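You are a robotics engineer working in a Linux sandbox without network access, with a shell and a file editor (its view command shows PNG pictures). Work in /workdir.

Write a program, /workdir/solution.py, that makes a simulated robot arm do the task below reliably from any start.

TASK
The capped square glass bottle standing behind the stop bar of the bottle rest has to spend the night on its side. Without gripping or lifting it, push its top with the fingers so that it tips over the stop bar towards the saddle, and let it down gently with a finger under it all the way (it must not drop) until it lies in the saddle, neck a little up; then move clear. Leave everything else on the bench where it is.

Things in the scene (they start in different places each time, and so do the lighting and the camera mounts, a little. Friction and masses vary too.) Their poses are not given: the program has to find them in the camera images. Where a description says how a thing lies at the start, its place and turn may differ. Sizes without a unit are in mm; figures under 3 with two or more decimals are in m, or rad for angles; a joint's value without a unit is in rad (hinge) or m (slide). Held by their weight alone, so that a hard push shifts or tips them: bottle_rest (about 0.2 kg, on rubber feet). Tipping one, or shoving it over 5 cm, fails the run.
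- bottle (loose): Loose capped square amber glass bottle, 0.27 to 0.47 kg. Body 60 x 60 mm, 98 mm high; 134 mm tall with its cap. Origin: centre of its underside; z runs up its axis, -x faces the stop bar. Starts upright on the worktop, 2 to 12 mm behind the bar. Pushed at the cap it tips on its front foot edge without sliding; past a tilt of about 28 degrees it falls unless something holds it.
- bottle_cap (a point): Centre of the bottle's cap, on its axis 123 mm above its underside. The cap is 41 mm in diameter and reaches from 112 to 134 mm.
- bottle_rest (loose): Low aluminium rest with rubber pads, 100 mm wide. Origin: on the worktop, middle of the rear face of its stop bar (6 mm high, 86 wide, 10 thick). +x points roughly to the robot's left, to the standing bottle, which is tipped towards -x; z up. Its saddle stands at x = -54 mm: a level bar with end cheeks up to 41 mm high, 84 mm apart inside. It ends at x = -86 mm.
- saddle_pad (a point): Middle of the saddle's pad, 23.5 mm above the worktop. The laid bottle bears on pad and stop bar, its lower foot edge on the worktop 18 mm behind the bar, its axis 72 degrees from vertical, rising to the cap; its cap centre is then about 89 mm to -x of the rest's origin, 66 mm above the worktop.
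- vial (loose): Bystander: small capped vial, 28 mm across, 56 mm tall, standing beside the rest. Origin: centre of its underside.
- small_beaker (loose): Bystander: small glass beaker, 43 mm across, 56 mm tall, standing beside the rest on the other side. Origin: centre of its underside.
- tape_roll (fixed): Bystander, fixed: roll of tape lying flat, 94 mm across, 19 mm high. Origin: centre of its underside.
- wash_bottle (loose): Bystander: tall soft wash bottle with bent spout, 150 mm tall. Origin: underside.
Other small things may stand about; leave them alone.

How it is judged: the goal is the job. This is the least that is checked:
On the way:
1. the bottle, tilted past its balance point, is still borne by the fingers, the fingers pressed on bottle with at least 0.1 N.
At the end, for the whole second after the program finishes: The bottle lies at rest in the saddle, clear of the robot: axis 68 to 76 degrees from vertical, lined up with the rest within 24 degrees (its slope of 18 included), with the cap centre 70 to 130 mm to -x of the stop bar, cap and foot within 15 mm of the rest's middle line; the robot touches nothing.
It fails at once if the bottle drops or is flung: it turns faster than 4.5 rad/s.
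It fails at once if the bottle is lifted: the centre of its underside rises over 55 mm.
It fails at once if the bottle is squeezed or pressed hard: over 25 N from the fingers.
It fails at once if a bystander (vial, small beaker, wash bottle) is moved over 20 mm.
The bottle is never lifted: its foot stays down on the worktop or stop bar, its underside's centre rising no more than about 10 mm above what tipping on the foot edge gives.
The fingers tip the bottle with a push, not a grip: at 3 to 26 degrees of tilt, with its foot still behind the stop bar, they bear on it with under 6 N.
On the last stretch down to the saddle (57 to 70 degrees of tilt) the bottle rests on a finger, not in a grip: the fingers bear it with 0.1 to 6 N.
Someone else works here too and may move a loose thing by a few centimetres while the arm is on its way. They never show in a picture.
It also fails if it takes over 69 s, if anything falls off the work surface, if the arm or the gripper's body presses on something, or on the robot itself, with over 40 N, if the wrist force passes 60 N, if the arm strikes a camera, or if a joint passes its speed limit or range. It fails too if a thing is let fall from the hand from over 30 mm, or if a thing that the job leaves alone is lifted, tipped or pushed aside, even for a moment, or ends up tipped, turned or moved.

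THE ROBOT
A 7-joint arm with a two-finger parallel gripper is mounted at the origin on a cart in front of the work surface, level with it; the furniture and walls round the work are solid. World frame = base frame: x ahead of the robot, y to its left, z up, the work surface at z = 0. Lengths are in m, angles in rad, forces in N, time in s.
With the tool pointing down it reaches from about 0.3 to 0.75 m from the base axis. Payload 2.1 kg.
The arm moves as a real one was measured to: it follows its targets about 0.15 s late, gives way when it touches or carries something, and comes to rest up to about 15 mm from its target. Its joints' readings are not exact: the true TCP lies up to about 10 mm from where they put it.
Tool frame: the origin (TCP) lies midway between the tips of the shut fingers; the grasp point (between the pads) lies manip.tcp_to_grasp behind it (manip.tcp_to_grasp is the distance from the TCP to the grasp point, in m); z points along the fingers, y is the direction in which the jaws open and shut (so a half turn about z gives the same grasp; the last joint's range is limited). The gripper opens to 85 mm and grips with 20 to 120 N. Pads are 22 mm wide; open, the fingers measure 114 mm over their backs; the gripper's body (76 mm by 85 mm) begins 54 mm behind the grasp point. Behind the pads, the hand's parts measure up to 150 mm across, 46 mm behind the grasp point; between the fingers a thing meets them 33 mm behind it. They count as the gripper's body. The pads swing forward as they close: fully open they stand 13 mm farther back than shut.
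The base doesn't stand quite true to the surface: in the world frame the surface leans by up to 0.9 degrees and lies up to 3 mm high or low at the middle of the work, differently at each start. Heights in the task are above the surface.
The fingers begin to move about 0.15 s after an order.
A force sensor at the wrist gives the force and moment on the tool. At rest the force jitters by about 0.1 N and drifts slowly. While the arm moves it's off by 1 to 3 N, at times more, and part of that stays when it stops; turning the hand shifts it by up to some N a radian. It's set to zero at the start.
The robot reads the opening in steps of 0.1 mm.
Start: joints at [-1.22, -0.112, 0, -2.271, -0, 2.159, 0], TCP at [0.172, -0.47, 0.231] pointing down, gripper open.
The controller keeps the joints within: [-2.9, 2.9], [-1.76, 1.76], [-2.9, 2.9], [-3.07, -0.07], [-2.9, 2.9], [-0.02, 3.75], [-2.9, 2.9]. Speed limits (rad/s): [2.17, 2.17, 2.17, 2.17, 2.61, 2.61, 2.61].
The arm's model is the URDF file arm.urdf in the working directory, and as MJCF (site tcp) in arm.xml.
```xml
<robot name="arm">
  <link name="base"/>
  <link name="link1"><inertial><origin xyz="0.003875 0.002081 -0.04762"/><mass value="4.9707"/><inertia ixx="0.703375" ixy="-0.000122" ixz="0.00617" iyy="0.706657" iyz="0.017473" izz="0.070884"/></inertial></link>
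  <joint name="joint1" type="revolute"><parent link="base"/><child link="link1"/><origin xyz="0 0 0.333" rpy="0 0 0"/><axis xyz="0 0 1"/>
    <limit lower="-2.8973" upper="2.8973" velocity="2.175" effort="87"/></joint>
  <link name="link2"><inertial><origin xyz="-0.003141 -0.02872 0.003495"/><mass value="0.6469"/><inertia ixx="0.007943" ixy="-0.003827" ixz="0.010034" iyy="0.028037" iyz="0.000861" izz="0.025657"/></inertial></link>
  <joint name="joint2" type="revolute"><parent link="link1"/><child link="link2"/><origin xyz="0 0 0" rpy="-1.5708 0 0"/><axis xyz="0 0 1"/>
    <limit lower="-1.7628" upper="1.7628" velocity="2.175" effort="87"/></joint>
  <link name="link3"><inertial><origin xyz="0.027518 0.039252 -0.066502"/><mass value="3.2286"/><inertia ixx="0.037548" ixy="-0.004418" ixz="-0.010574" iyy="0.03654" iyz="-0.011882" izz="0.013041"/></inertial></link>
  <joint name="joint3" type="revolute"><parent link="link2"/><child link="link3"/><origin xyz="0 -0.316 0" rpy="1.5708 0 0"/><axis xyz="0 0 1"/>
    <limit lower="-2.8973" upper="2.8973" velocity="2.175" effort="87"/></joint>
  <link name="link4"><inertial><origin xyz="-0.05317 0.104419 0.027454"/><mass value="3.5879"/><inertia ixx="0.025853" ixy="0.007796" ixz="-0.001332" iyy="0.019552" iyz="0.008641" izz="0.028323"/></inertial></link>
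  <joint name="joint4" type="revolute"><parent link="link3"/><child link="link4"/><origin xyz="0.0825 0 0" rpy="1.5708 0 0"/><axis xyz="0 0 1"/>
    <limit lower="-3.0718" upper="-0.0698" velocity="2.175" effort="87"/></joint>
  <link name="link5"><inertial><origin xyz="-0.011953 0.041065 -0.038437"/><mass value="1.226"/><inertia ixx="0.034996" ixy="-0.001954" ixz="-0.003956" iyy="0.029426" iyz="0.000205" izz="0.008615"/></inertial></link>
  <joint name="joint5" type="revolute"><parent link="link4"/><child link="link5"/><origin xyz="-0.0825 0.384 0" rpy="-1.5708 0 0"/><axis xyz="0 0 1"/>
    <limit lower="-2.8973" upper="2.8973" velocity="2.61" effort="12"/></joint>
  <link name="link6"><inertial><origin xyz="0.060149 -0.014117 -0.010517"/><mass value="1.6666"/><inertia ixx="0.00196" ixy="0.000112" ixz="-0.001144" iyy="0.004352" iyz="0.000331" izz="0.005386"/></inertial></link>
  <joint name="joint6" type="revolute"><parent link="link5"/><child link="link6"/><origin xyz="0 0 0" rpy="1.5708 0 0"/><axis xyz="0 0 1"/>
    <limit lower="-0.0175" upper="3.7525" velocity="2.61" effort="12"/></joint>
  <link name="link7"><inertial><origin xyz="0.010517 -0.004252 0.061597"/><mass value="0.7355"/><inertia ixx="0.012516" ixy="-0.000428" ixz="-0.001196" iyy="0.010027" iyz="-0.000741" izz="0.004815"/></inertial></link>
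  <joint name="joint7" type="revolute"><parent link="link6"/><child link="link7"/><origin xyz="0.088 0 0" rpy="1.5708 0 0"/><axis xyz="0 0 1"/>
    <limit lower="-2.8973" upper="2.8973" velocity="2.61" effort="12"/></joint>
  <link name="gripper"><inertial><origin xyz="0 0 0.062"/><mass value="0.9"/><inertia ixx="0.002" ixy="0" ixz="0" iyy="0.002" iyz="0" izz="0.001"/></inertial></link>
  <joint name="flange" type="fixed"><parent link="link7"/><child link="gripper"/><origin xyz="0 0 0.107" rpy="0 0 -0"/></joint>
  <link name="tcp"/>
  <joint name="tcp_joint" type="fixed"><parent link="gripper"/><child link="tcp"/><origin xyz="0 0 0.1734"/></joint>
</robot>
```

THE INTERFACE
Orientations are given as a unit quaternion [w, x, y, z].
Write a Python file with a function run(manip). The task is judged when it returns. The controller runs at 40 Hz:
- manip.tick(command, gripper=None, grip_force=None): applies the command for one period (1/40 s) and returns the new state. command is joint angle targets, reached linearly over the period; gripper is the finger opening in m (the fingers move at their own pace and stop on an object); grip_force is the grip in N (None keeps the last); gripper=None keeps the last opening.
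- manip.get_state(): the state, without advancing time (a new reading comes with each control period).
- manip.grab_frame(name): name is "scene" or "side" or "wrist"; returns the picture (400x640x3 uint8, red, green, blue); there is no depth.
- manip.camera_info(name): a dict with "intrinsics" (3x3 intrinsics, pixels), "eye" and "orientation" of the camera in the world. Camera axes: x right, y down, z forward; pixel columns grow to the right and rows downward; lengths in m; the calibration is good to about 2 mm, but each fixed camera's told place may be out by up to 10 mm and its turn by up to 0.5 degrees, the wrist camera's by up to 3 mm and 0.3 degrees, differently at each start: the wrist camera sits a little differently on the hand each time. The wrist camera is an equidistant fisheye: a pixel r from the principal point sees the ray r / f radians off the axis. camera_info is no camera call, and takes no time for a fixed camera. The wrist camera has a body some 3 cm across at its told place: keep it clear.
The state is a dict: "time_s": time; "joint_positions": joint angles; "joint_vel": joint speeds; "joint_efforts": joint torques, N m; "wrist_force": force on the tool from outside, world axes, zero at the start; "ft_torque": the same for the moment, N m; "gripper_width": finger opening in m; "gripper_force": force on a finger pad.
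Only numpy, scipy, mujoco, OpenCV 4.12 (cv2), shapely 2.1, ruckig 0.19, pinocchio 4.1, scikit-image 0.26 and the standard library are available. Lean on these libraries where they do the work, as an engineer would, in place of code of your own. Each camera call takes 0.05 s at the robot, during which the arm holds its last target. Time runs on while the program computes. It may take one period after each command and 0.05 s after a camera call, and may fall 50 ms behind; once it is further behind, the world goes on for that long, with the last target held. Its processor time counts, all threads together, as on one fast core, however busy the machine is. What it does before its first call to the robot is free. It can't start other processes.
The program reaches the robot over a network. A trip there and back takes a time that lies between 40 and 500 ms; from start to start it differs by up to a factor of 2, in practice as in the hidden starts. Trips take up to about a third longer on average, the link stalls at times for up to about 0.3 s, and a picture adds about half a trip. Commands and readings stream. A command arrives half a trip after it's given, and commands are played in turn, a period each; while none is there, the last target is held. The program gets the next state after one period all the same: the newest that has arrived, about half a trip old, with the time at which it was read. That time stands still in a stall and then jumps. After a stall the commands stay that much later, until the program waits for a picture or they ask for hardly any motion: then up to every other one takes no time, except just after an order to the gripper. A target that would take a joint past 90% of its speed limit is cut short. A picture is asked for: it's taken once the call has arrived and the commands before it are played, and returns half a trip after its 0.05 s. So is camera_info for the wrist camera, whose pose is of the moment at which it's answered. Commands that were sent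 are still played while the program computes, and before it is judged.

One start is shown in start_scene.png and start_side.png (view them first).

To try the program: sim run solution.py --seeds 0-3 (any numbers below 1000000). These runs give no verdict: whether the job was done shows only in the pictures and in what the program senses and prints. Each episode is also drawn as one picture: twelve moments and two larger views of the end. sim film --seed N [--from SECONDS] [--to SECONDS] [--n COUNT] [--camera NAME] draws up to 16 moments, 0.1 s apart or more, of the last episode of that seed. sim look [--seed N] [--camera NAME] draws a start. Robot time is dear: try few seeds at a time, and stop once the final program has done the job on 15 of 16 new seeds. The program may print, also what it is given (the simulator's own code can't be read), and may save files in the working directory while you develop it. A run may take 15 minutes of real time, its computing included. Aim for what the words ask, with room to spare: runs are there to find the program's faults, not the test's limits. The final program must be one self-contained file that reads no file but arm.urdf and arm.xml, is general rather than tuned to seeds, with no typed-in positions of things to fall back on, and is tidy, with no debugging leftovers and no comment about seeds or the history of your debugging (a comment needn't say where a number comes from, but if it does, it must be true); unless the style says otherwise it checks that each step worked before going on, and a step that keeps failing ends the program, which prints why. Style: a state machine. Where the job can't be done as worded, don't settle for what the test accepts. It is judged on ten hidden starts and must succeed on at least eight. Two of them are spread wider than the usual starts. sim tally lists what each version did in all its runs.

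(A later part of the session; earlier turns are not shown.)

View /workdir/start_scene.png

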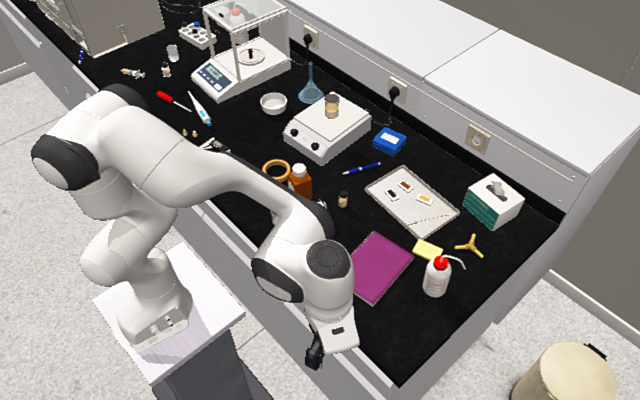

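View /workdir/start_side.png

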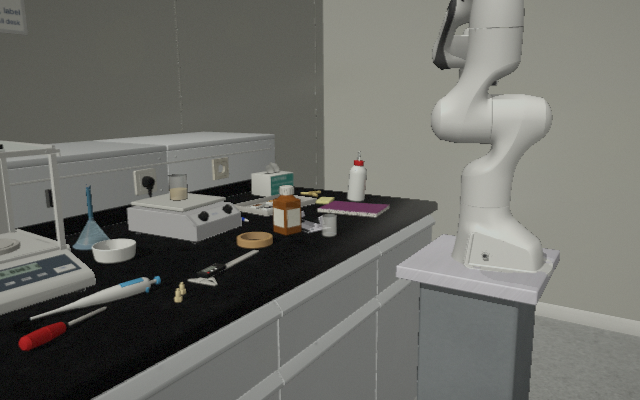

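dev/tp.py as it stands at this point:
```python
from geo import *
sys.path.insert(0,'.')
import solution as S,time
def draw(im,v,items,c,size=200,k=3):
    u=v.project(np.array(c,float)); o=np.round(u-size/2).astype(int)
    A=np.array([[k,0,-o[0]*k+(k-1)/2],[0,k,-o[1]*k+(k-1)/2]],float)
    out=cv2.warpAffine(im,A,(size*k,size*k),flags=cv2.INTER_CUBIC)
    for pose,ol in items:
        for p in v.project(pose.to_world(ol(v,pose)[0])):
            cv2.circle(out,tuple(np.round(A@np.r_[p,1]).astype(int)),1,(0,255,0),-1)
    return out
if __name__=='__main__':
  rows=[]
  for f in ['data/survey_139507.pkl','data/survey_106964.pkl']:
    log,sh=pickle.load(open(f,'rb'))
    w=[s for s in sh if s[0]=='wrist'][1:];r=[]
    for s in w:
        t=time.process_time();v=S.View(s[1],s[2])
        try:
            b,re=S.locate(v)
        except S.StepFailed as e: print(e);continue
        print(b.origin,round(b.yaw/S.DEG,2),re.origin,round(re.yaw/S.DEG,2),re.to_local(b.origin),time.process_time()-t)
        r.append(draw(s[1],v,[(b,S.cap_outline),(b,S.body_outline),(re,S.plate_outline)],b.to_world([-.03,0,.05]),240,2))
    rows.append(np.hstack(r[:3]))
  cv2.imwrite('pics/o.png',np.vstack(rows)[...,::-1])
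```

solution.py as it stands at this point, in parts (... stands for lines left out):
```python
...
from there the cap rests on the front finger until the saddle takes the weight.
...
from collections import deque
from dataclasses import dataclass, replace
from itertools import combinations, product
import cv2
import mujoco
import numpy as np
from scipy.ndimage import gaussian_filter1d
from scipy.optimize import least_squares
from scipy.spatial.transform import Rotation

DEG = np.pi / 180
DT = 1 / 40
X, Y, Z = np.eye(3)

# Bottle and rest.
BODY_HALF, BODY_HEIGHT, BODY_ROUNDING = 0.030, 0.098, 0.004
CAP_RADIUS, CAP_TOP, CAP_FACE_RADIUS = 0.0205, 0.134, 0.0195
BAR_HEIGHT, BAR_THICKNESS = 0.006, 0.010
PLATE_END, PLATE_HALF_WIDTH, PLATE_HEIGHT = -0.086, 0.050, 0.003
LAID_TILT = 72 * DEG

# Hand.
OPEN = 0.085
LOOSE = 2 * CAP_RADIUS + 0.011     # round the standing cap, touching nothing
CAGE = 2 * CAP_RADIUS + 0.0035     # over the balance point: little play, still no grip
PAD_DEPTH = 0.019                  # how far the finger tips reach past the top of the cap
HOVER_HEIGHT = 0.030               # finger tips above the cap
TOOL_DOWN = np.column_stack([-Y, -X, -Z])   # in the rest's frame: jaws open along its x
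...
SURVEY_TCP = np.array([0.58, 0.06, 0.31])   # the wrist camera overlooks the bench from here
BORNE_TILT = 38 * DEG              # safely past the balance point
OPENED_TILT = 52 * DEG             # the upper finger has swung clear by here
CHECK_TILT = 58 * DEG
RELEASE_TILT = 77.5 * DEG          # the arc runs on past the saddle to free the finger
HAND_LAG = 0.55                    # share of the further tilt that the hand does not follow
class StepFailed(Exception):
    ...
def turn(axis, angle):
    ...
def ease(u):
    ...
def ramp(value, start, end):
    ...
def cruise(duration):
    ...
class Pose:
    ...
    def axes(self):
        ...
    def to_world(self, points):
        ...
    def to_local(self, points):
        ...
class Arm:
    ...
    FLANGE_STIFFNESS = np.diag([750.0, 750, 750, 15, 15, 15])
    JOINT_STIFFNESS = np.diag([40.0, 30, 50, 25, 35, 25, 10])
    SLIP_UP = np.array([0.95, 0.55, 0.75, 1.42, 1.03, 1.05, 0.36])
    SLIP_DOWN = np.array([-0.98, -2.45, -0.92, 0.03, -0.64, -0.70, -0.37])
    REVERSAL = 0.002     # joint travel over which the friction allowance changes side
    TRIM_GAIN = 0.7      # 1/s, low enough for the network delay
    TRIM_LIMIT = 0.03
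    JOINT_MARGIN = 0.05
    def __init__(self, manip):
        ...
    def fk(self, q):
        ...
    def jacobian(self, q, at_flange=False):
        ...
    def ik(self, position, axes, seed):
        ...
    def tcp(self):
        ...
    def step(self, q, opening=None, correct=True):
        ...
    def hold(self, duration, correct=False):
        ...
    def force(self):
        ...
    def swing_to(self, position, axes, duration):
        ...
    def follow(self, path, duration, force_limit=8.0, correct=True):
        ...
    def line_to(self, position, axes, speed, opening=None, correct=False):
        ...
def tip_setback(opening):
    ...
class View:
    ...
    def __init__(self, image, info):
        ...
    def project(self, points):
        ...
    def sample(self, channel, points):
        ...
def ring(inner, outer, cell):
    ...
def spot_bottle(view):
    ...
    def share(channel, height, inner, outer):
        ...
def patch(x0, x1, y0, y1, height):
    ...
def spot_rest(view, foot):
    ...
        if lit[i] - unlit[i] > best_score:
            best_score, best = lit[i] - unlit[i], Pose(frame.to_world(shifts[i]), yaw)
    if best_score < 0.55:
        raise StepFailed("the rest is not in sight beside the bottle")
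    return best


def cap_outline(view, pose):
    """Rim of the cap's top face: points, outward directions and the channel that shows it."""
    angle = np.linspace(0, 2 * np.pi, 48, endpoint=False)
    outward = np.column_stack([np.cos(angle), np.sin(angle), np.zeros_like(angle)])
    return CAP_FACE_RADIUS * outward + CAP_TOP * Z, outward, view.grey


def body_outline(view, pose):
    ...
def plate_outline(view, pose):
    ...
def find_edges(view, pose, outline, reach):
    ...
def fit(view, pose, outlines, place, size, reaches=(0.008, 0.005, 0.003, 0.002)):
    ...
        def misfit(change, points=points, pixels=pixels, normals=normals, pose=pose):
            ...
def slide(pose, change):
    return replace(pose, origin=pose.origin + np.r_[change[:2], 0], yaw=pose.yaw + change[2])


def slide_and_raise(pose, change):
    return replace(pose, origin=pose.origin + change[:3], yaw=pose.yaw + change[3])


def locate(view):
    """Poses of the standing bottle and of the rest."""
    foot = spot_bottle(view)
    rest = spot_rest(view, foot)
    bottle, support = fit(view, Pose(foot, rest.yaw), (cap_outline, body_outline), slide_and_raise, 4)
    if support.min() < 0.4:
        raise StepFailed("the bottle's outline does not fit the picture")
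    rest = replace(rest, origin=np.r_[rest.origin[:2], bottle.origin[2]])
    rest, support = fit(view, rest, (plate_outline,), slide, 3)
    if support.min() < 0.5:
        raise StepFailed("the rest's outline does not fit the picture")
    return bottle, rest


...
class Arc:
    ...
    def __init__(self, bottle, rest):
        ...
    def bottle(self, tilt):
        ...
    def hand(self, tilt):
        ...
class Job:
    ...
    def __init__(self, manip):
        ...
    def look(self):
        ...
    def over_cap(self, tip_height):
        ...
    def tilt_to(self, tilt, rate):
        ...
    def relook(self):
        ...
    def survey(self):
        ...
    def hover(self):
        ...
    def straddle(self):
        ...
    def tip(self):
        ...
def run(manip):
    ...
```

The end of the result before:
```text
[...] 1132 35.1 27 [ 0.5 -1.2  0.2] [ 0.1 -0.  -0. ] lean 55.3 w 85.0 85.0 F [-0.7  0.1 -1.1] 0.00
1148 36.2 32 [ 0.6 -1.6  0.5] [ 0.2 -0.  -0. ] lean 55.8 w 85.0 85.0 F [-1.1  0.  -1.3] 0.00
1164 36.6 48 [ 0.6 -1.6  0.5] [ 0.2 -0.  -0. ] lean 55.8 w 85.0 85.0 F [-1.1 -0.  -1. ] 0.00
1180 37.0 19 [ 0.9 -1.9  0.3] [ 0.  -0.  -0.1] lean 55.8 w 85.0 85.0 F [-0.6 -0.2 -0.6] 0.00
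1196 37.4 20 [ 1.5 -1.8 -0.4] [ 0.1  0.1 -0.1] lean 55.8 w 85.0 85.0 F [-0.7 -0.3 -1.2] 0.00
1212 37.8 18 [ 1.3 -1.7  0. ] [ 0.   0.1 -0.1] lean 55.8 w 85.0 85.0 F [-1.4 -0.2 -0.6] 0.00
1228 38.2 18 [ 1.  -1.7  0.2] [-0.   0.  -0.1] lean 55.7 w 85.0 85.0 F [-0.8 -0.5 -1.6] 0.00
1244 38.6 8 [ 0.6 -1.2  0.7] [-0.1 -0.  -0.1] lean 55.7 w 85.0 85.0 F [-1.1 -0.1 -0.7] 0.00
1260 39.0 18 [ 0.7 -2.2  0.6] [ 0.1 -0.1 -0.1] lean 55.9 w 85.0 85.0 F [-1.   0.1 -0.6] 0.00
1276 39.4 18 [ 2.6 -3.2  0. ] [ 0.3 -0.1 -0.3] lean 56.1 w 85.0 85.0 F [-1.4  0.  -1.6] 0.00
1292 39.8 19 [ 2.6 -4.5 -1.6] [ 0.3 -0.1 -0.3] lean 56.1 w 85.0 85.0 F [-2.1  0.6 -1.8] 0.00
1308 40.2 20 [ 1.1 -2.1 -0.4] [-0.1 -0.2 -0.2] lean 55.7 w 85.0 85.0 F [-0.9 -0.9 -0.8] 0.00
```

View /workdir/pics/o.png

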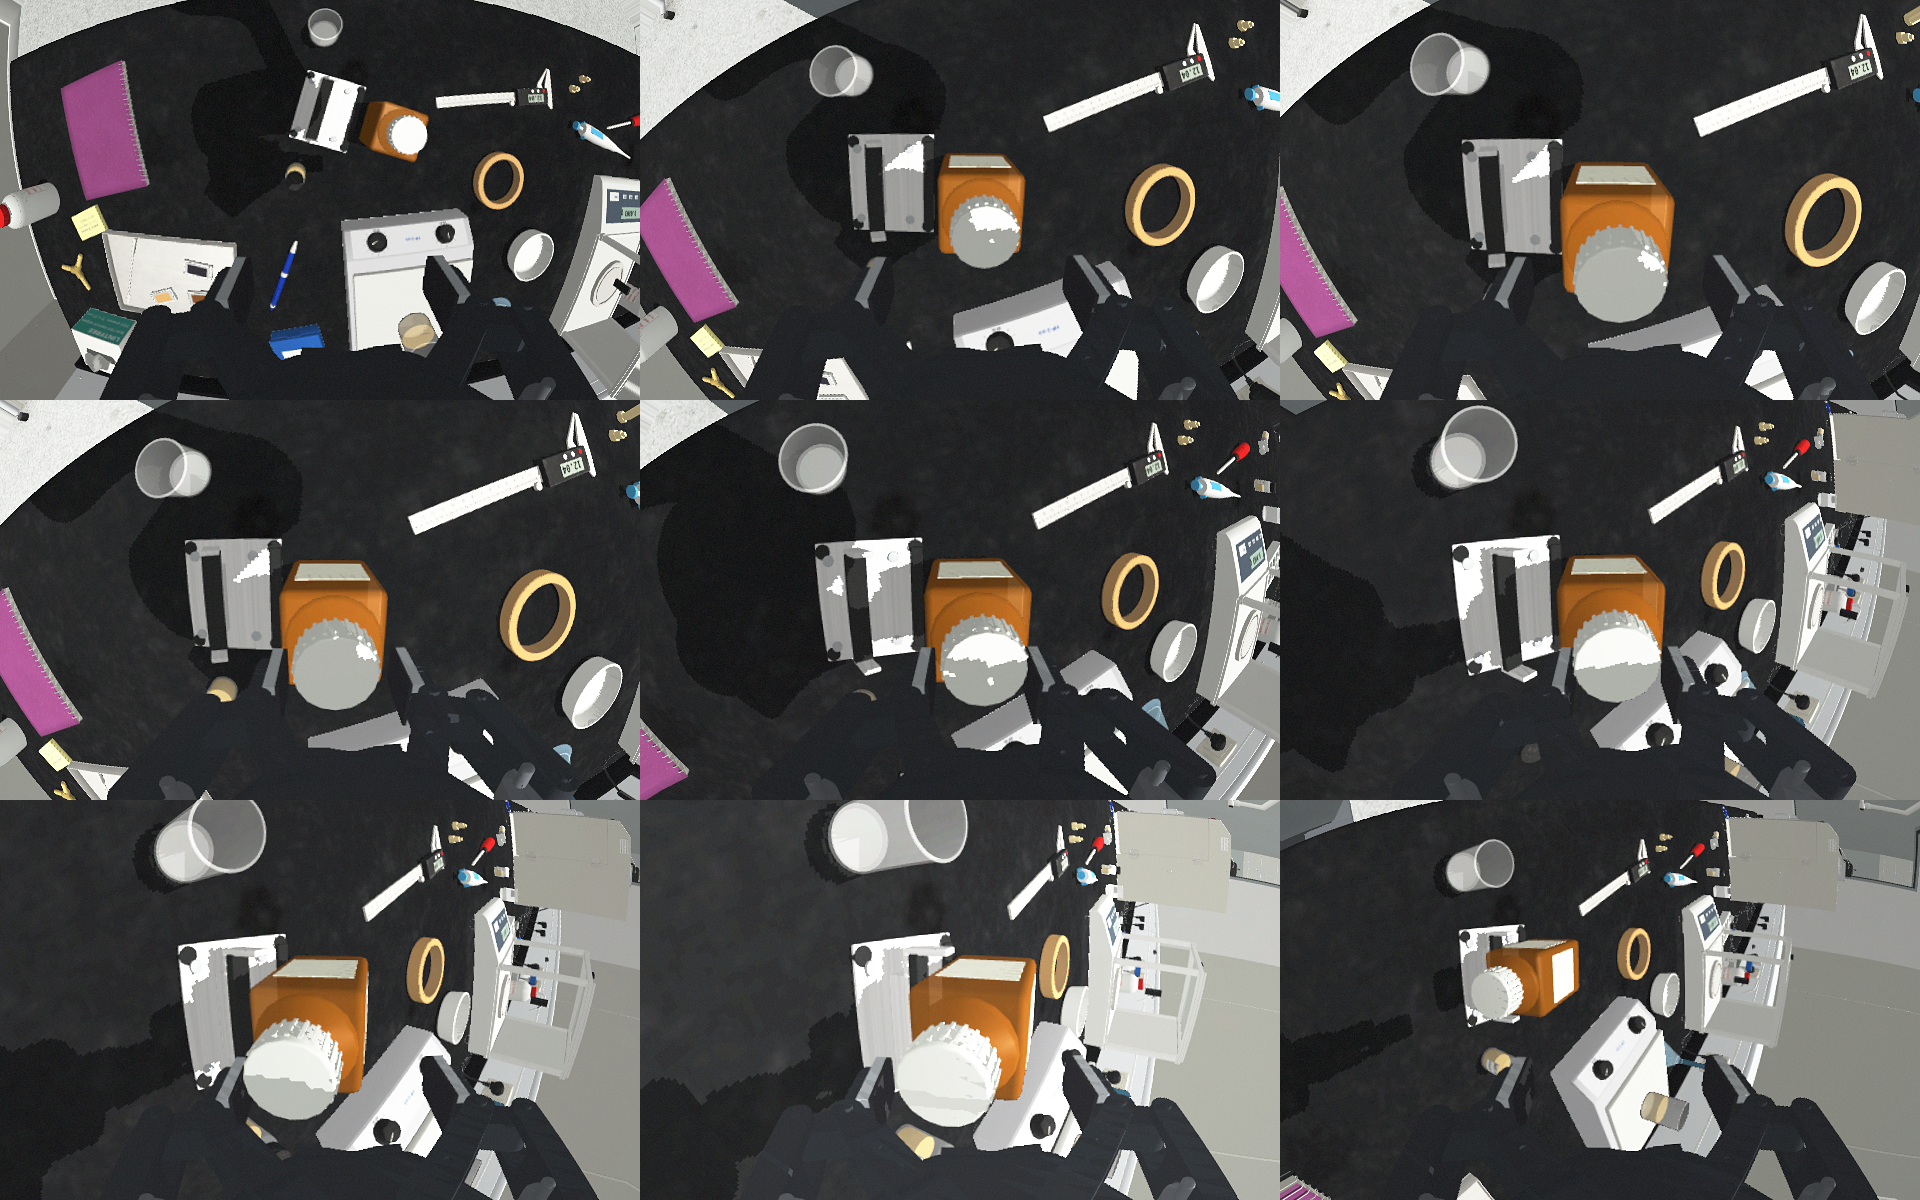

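```bash
cd /workdir; cp solution.py dev/v1.py; python - <<'E'
s=open('solution.py').read()
a=s.index('def cap_outline'); b=s.index('def locate')
s=s[:a]+'''# An outline is given in its thing's own frame, as seen from `eye`: rows of point, outward
# direction and tangent.

def cap_outline(eye):
    """Silhouette of the cap: its lower rim on the near side, its upper rim on the far side."""
    rows = []
    for angle in np.linspace(0, 2 * np.pi, 60, endpoint=False):
        outward = np.array([np.cos(angle), np.sin(angle), 0])
        near = outward @ eye > CAP_RADIUS
        point = (CAP_KNURL_RADIUS * outward + CAP_BOTTOM * Z if near
                 else CAP_FACE_RADIUS * outward + CAP_TOP * Z)
        rows.append((point, outward, np.cross(Z, outward)))
    return np.array(rows)


def behind_cap(point, eye):
    heights = np.linspace(CAP_BOTTOM, CAP_TOP, 4)[:, None]
    sight = point + (eye - point) * (heights - point[2]) / (eye[2] - point[2])
    return np.linalg.norm(sight[:, :2], axis=1).min() < CAP_RADIUS + 0.002


def body_outline(eye):
    """Silhouette of the bottle's body, a box with rounded edges."""
    half = np.array([BODY_HALF, BODY_HALF, BODY_HEIGHT / 2]) - BODY_ROUNDING
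    rows = []
    for (a, b), (sign_a, sign_b) in product(combinations((X, Y, Z), 2), product((-1, 1), repeat=2)):
        along = np.cross(a, b)
        middle = Z * BODY_HEIGHT / 2 + half * (sign_a * a + sign_b * b)
        outward = np.cross(along, middle - eye)
        outward *= np.sign(outward @ (sign_a * a)) / np.linalg.norm(outward)
        if outward @ (sign_b * b) > 0:
            points = middle + BODY_ROUNDING * outward + np.linspace(-0.9, 0.9, 16)[:, None] * half * along
            rows += [(point, outward, along) for point in points if not behind_cap(point, eye)]
    return np.array(rows)


def plate_outline(eye):
    """Edges of the rest's bright plate, leaving out what its pads and cheeks may hide."""
    across = np.linspace(-0.036, 0.036, 18)
    along = np.r_[np.linspace(-0.083, -0.068, 6), np.linspace(-0.038, -0.014, 10)]
    return np.array([((PLATE_END, y, PLATE_HEIGHT), -X, Y) for y in across]
                    + [((-BAR_THICKNESS, y, BAR_HEIGHT), X, Y) for y in across]
                    + [((x, side * PLATE_HALF_WIDTH, PLATE_HEIGHT), side * Y, X)
                       for x in along for side in (-1, 1)])


def find_edges(view, pose, outline, channel, reach):
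    """Search across an outline for where `channel` falls off.

    Returns the model points that found an edge, the pixels found, the outline's normals
    in the picture, and the number of points tried.
    """
    points, outward, tangents = outline(pose.to_local(view.eye)).transpose(1, 0, 2)
    offsets = np.linspace(-reach, reach, 61)
    probes = pose.to_world(points[:, None] + offsets[:, None] * outward[:, None])
    blur = 0.0006 / (offsets[1] - offsets[0])
    fall = -blur * np.sqrt(2 * np.pi) * gaussian_filter1d(
        view.sample(channel, probes), blur, axis=1, order=1, mode="nearest")
    peak = np.argmax(fall, axis=1)
    rows = np.arange(len(points))
    seen = (fall[rows, peak] > 0.15) & (peak > 0) & (peak < len(offsets) - 1)
    along = view.project(pose.to_world(points + 1e-4 * tangents)) - view.project(pose.to_world(points))
    normals = along[:, ::-1] * [1, -1] / np.linalg.norm(along, axis=1, keepdims=True)
    return points[seen], view.project(probes[rows, peak])[seen], normals[seen], len(points)


def fit(view, pose, parts, free):
    """Fit (outline, channel) parts to the picture, varying those of x, y, z, yaw and tilt in `free`.

    Returns the pose and the least share of any outline that the picture confirms.
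    """
    def moved(start, change):
        step = dict.fromkeys(("x", "y", "z", "yaw", "tilt"), 0.0) | dict(zip(free, change))
        return Pose(start.origin + [step["x"], step["y"], step["z"]],
                    start.yaw + step["yaw"], start.tilt + step["tilt"])

    def misfit(change, start, points, pixels, normals):
        return np.sum((view.project(moved(start, change).to_world(points)) - pixels) * normals, axis=1)

    for reach in (0.009, 0.006, 0.004, 0.003):
        *edges, tried = zip(*(find_edges(view, pose, *part, reach) for part in parts))
        counts = [len(points) for points in edges[0]]
        if min(counts) < 8:
            return pose, 0.0
        result = least_squares(misfit, np.zeros(len(free)), loss="cauchy", f_scale=300 * reach,
                               x_scale="jac", max_nfev=20, args=(pose, *map(np.vstack, edges)))
        pose = moved(pose, result.x)
    close = np.split(np.abs(result.fun) < 1.5, np.cumsum(counts)[:-1])
    return pose, min(c.sum() / n for c, n in zip(close, tried))


def fit_bottle(view, guess, free=("x", "y", "z", "yaw", "tilt")):
    return fit(view, guess, ((cap_outline, view.metal), (body_outline, view.amber)), free)


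'''+s[b:]
s=s.replace("fit(view, Pose(foot, rest.yaw), (cap_outline, body_outline), slide_and_raise, 4)",'fit_bottle(view, Pose(foot, rest.yaw), ("x", "y", "z", "yaw"))')
s=s.replace("fit(view, rest, (plate_outline,), slide, 3)",'fit(view, rest, ((plate_outline, view.metal),), ("x", "y", "yaw"))').replace("support.min()","support")
s=s.replace("CAP_RADIUS, CAP_TOP, CAP_FACE_RADIUS = 0.0205, 0.134, 0.0195","CAP_RADIUS, CAP_BOTTOM, CAP_TOP = 0.0205, 0.112, 0.134\nCAP_KNURL_RADIUS, CAP_FACE_RADIUS = 0.0202, 0.0195")
open('solution.py','w').write(s)
s=open('dev/tp.py').read().replace("ol(v,pose)[0]","ol(pose.to_local(v.eye))[:,0]")
open('dev/tp.py','w').write(s)
E
python dev/tp.py
cat > dev/tf.py <<'E'
from tp import *
log,sh=pickle.load(open('data/run_139507.pkl','rb'));r=[]
for i,(im,ci,st,n) in enumerate(sh):
    v=S.View(im,ci);p,R=fk(st['joint_positions'])
    if i<4:
        b,re=S.locate(v);print(b.origin,round(b.yaw/S.DEG,2),re.origin,round(re.yaw/S.DEG,2),re.to_local(b.origin));arc=S.Arc(b,re);g=b
    else: g=arc.bottle([20,38,58,72,72][i-4]*S.DEG)
    f,sup=S.fit_bottle(v,g)
    print('   ',i,'sup %.2f yaw %.1f tilt %.1f'%(sup,f.yaw/S.DEG,f.tilt/S.DEG),'cap in tool',R.T@(f.to_world([0,0,.134])-p),'vs pred',g.to_local(f.to_world([0,0,.134]))-[0,0,.134],'edge',re.to_local(f.to_world([-.03,0,0])))
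    r.append(draw(im,v,[(f,S.cap_outline),(f,S.body_outline)],f.to_world([0,0,.09]),200,3))
cv2.imwrite('pics/o.png',np.vstack([np.hstack(r[i:i+3]) for i in (0,3,6)])[...,::-1])
print(np.round([l[1]['gripper_force'] for l in log[660:1130]],2))
E
python dev/tf.py
```

View /workdir/pics/o.png

```text
[0.5322 0.1481 0.0082] 74.14 [0.5247 0.1079 0.0082] 73.11 [0.0406 0.0045 0.    ] 0.5828376
[0.5296 0.1509 0.0045] 73.75 [0.5208 0.1102 0.0045] 73.74 [0.0416 0.003  0.    ] 0.565980969
[0.5316 0.1507 0.0063] 75.62 [0.5242 0.1099 0.0063] 73.29 [0.0412 0.0047 0.    ] 0.5898260799999999
[0.5348 0.1522 0.0074] 74.14 [0.5272 0.1121 0.0074] 73.35 [0.0407 0.0042 0.    ] 0.5688738
[0.526  0.1468 0.0042] 75.21 [0.5183 0.1064 0.0042] 73.2 [0.0409 0.0043 0.    ] 0.5588269500000003
[0.5236 0.146  0.0014] 74.72 [0.515  0.1057 0.0014] 73.09 [0.0411 0.0035 0.    ] 0.556603
[0.5843 0.1279 0.0023] 94.87 [0.5841 0.0914 0.0023] 94.07 [ 0.0364 -0.0029  0.    ] 0.5575908600000004
[ 0.5812  0.1306 -0.0006] 94.18 [ 0.5801  0.0936 -0.0006] 94.48 [ 0.0368 -0.004   0.    ] 0.5610561199999999
[0.5834 0.1296 0.002 ] 94.84 [0.583  0.0933 0.002 ] 94.59 [ 0.0361 -0.0033  0.    ] 0.5904538989999999
no standing amber bottle is in sight
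[ 0.5783  0.1289 -0.0038] 93.98 [ 0.5781  0.0918 -0.0038] 93.57 [ 0.037  -0.0025  0.    ] 0.5630430300000002
[ 0.5749  0.1285 -0.0064] 93.17 [ 0.5746  0.0919 -0.0064] 93.87 [ 0.0364 -0.0028  0.    ] 0.5604955699999996
[0.5351 0.1458 0.01  ] 75.39 [0.5279 0.106  0.01  ] 73.03 [0.0402 0.0048 0.    ]
    0 sup 0.93 yaw 75.2 tilt -0.7 cap in tool [-0.0446 -0.0844  0.1684] vs pred [ 0.0011 -0.0001 -0.0023] edge [ 0.0097  0.0036 -0.0019]
[0.5372 0.1523 0.0057] 74.62 [0.5297 0.1122 0.0057] 73.02 [0.0406 0.0046 0.    ]
    1 sup 0.80 yaw 74.0 tilt -0.5 cap in tool [ 0.0003 -0.007   0.0202] vs pred [0.0004 0.     0.    ] edge [0.0098 0.004  0.0003]
[0.5372 0.1537 0.0056] 74.48 [0.5292 0.1136 0.0056] 73.19 [0.0407 0.004  0.    ]
    2 sup 0.67 yaw 74.3 tilt -0.2 cap in tool [-0.0008 -0.0014 -0.0315] vs pred [0.0001 0.     0.    ] edge [0.0104 0.0034 0.0001]
[0.5375 0.1536 0.0053] 75.56 [0.5292 0.1132 0.0053] 73.19 [0.041  0.0038 0.    ]
    3 sup 0.70 yaw 75.3 tilt -0.1 cap in tool [-0.0004  0.0001 -0.0214] vs pred [0. 0. 0.] edge [0.0108 0.0027 0.0001]
    4 sup 0.87 yaw 73.0 tilt 17.2 cap in tool [-0.0027 -0.0041 -0.0209] vs pred [ 0.0045  0.0044 -0.0002] edge [0.0084 0.0063 0.0006]
    5 sup 0.65 yaw 73.3 tilt 35.4 cap in tool [-0.0057 -0.0003 -0.0216] vs pred [ 0.003   0.0076 -0.0003] edge [ 0.0075  0.0079 -0.0009]
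    6 sup 0.75 yaw 74.7 tilt 55.8 cap in tool [-0.0057  0.0212 -0.0353] vs pred [ 0.0017  0.0076 -0.0007] edge [ 0.0085  0.0085 -0.0026]
    7 sup 0.62 yaw 74.9 tilt 70.6 cap in tool [-0.0064  0.0151 -0.0403] vs pred [-0.0014  0.0084 -0.0007] edge [ 0.0133  0.0098 -0.0034]
    8 sup 0.48 yaw 75.1 tilt 71.2 cap in tool [-0.0049  0.0982  0.0872] vs pred [-0.0046  0.0085  0.0016] edge [ 0.011   0.0101 -0.0045]
[0.09 0.09 0.08 0.08 0.07 0.07 0.06 0.06 0.06 0.06 0.05 0.05 0.05 0.05 0.04 0.04 0.04 0.04 0.04 0.04 0.03 0.03 0.03 0.03 0.03 0.02 0.02 0.02 0.02 0.02 0.02 0.02 0.02
 0.02 0.02 0.01 0.01 0.   0.   0.   0.   0.   0.   0.   0.   0.   0.   0.   0.   0.   0.   0.   0.   0.   0.   0.   0.   0.25 0.29 0.   0.15 0.04 0.07 0.07 0.06 0.06
 0.07 0.07 0.07 0.07 0.07 0.07 0.08 0.08 0.08 0.09 0.09 0.1  0.1  0.1  0.1  0.1  0.11 0.11 0.11 0.11 0.11 0.11 0.11 0.11 0.11 0.11 0.11 0.11 0.11 0.11 0.12 0.12 0.11
 0.12 0.11 0.11 0.11 0.11 0.11 0.11 0.11 0.11 0.11 0.11 0.11 0.11 0.11 0.11 0.11 0.11 0.11 0.11 0.11 0.11 0.11 0.11 0.11 0.11 0.11 0.12 0.12 0.12 0.12 0.12 0.13 0.13
 0.13 0.12 0.12 0.12 0.14 0.11 0.11 0.15 0.16 0.17 0.09 0.08 0.16 0.17 0.18 0.04 0.03 0.24 0.27 0.31 0.37 0.39 0.33 0.27 0.06 0.06 0.05 0.04 0.11 0.11 0.12 0.13 0.14
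 0.36 0.35 0.34 0.13 0.16 0.18 0.2  0.33 0.32 0.32 0.33 0.33 0.23 0.23 0.04 0.05 0.33 0.33 0.33 0.33 0.33 0.33 0.33 0.33 0.25 0.25 0.35 0.35 0.18 0.2  0.21 0.21 0.21
 0.21 0.21 0.21 0.21 0.24 0.25 0.09 0.09 0.1  0.33 0.33 0.33 0.33 0.12 0.32 0.32 0.14 0.14 0.31 0.31 0.31 0.31 0.31 0.31 0.3  0.19 0.2  0.27 0.27 0.27 0.28 0.28 0.24
 0.25 0.27 0.27 0.27 0.27 0.27 0.27 0.27 0.27 0.27 0.27 0.27 0.27 0.27 0.27 0.27 0.27 0.27 0.27 0.29 0.29 0.29 0.29 0.3  0.3  0.3  0.3  0.31 0.31 0.31 0.31 0.32 0.32
 0.32 0.32 0.32 0.32 0.32 0.32 0.32 0.33 0.33 0.33 0.33 0.34 0.34 0.34 0.34 0.35 0.35 0.35 0.35 0.35 0.35 0.35 0.35 0.35 0.35 0.35 0.35 0.35 0.35 0.35 0.35 0.35 0.35
 0.35 0.35 0.35 0.35 0.35 0.35 0.35 0.35 0.35 0.35 0.35 0.35 0.35 0.35 0.35 0.35 0.35 0.35 0.34 0.34 0.34 0.34 0.34 0.33 0.33 0.33 0.33 0.32 0.32 0.32 0.32 0.32 0.32
 0.32 0.32 0.32 0.33 0.33 0.33 0.33 0.33 0.33 0.33 0.33 0.33 0.33 0.33 0.33 0.33 0.33 0.33 0.33 0.33 0.34 0.34 0.34 0.34 0.34 0.35 0.36 0.36 0.36 0.37 0.37 0.37 0.36
 0.36 0.36 0.35 0.35 0.34 0.34 0.34 0.33 0.33 0.33 0.33 0.33 0.33 0.33 0.33 0.33 0.33 0.33 0.33 0.33 0.33 0.33 0.33 0.33 0.33 0.33 0.33 0.33 0.33 0.33 0.33 0.33 0.33
 0.33 0.33 0.33 0.33 0.33 0.33 0.33 0.33 0.33 0.33 0.33 0.33 0.33 0.33 0.33 0.33 0.33 0.33 0.33 0.34 0.34 0.34 0.34 0.34 0.34 0.35 0.35 0.35 0.35 0.35 0.35 0.35 0.35
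 0.36 0.36 0.36 0.36 0.36 0.36 0.37 0.37 0.37 0.37 0.37 0.37 0.37 0.37 0.37 0.37 0.37 0.25 0.05 0.02 0.   0.   0.   0.   0.   0.   0.   0.   0.   0.   0.   0.   0.
 0.   0.   0.   0.   0.   0.   0.   0.  ]
```

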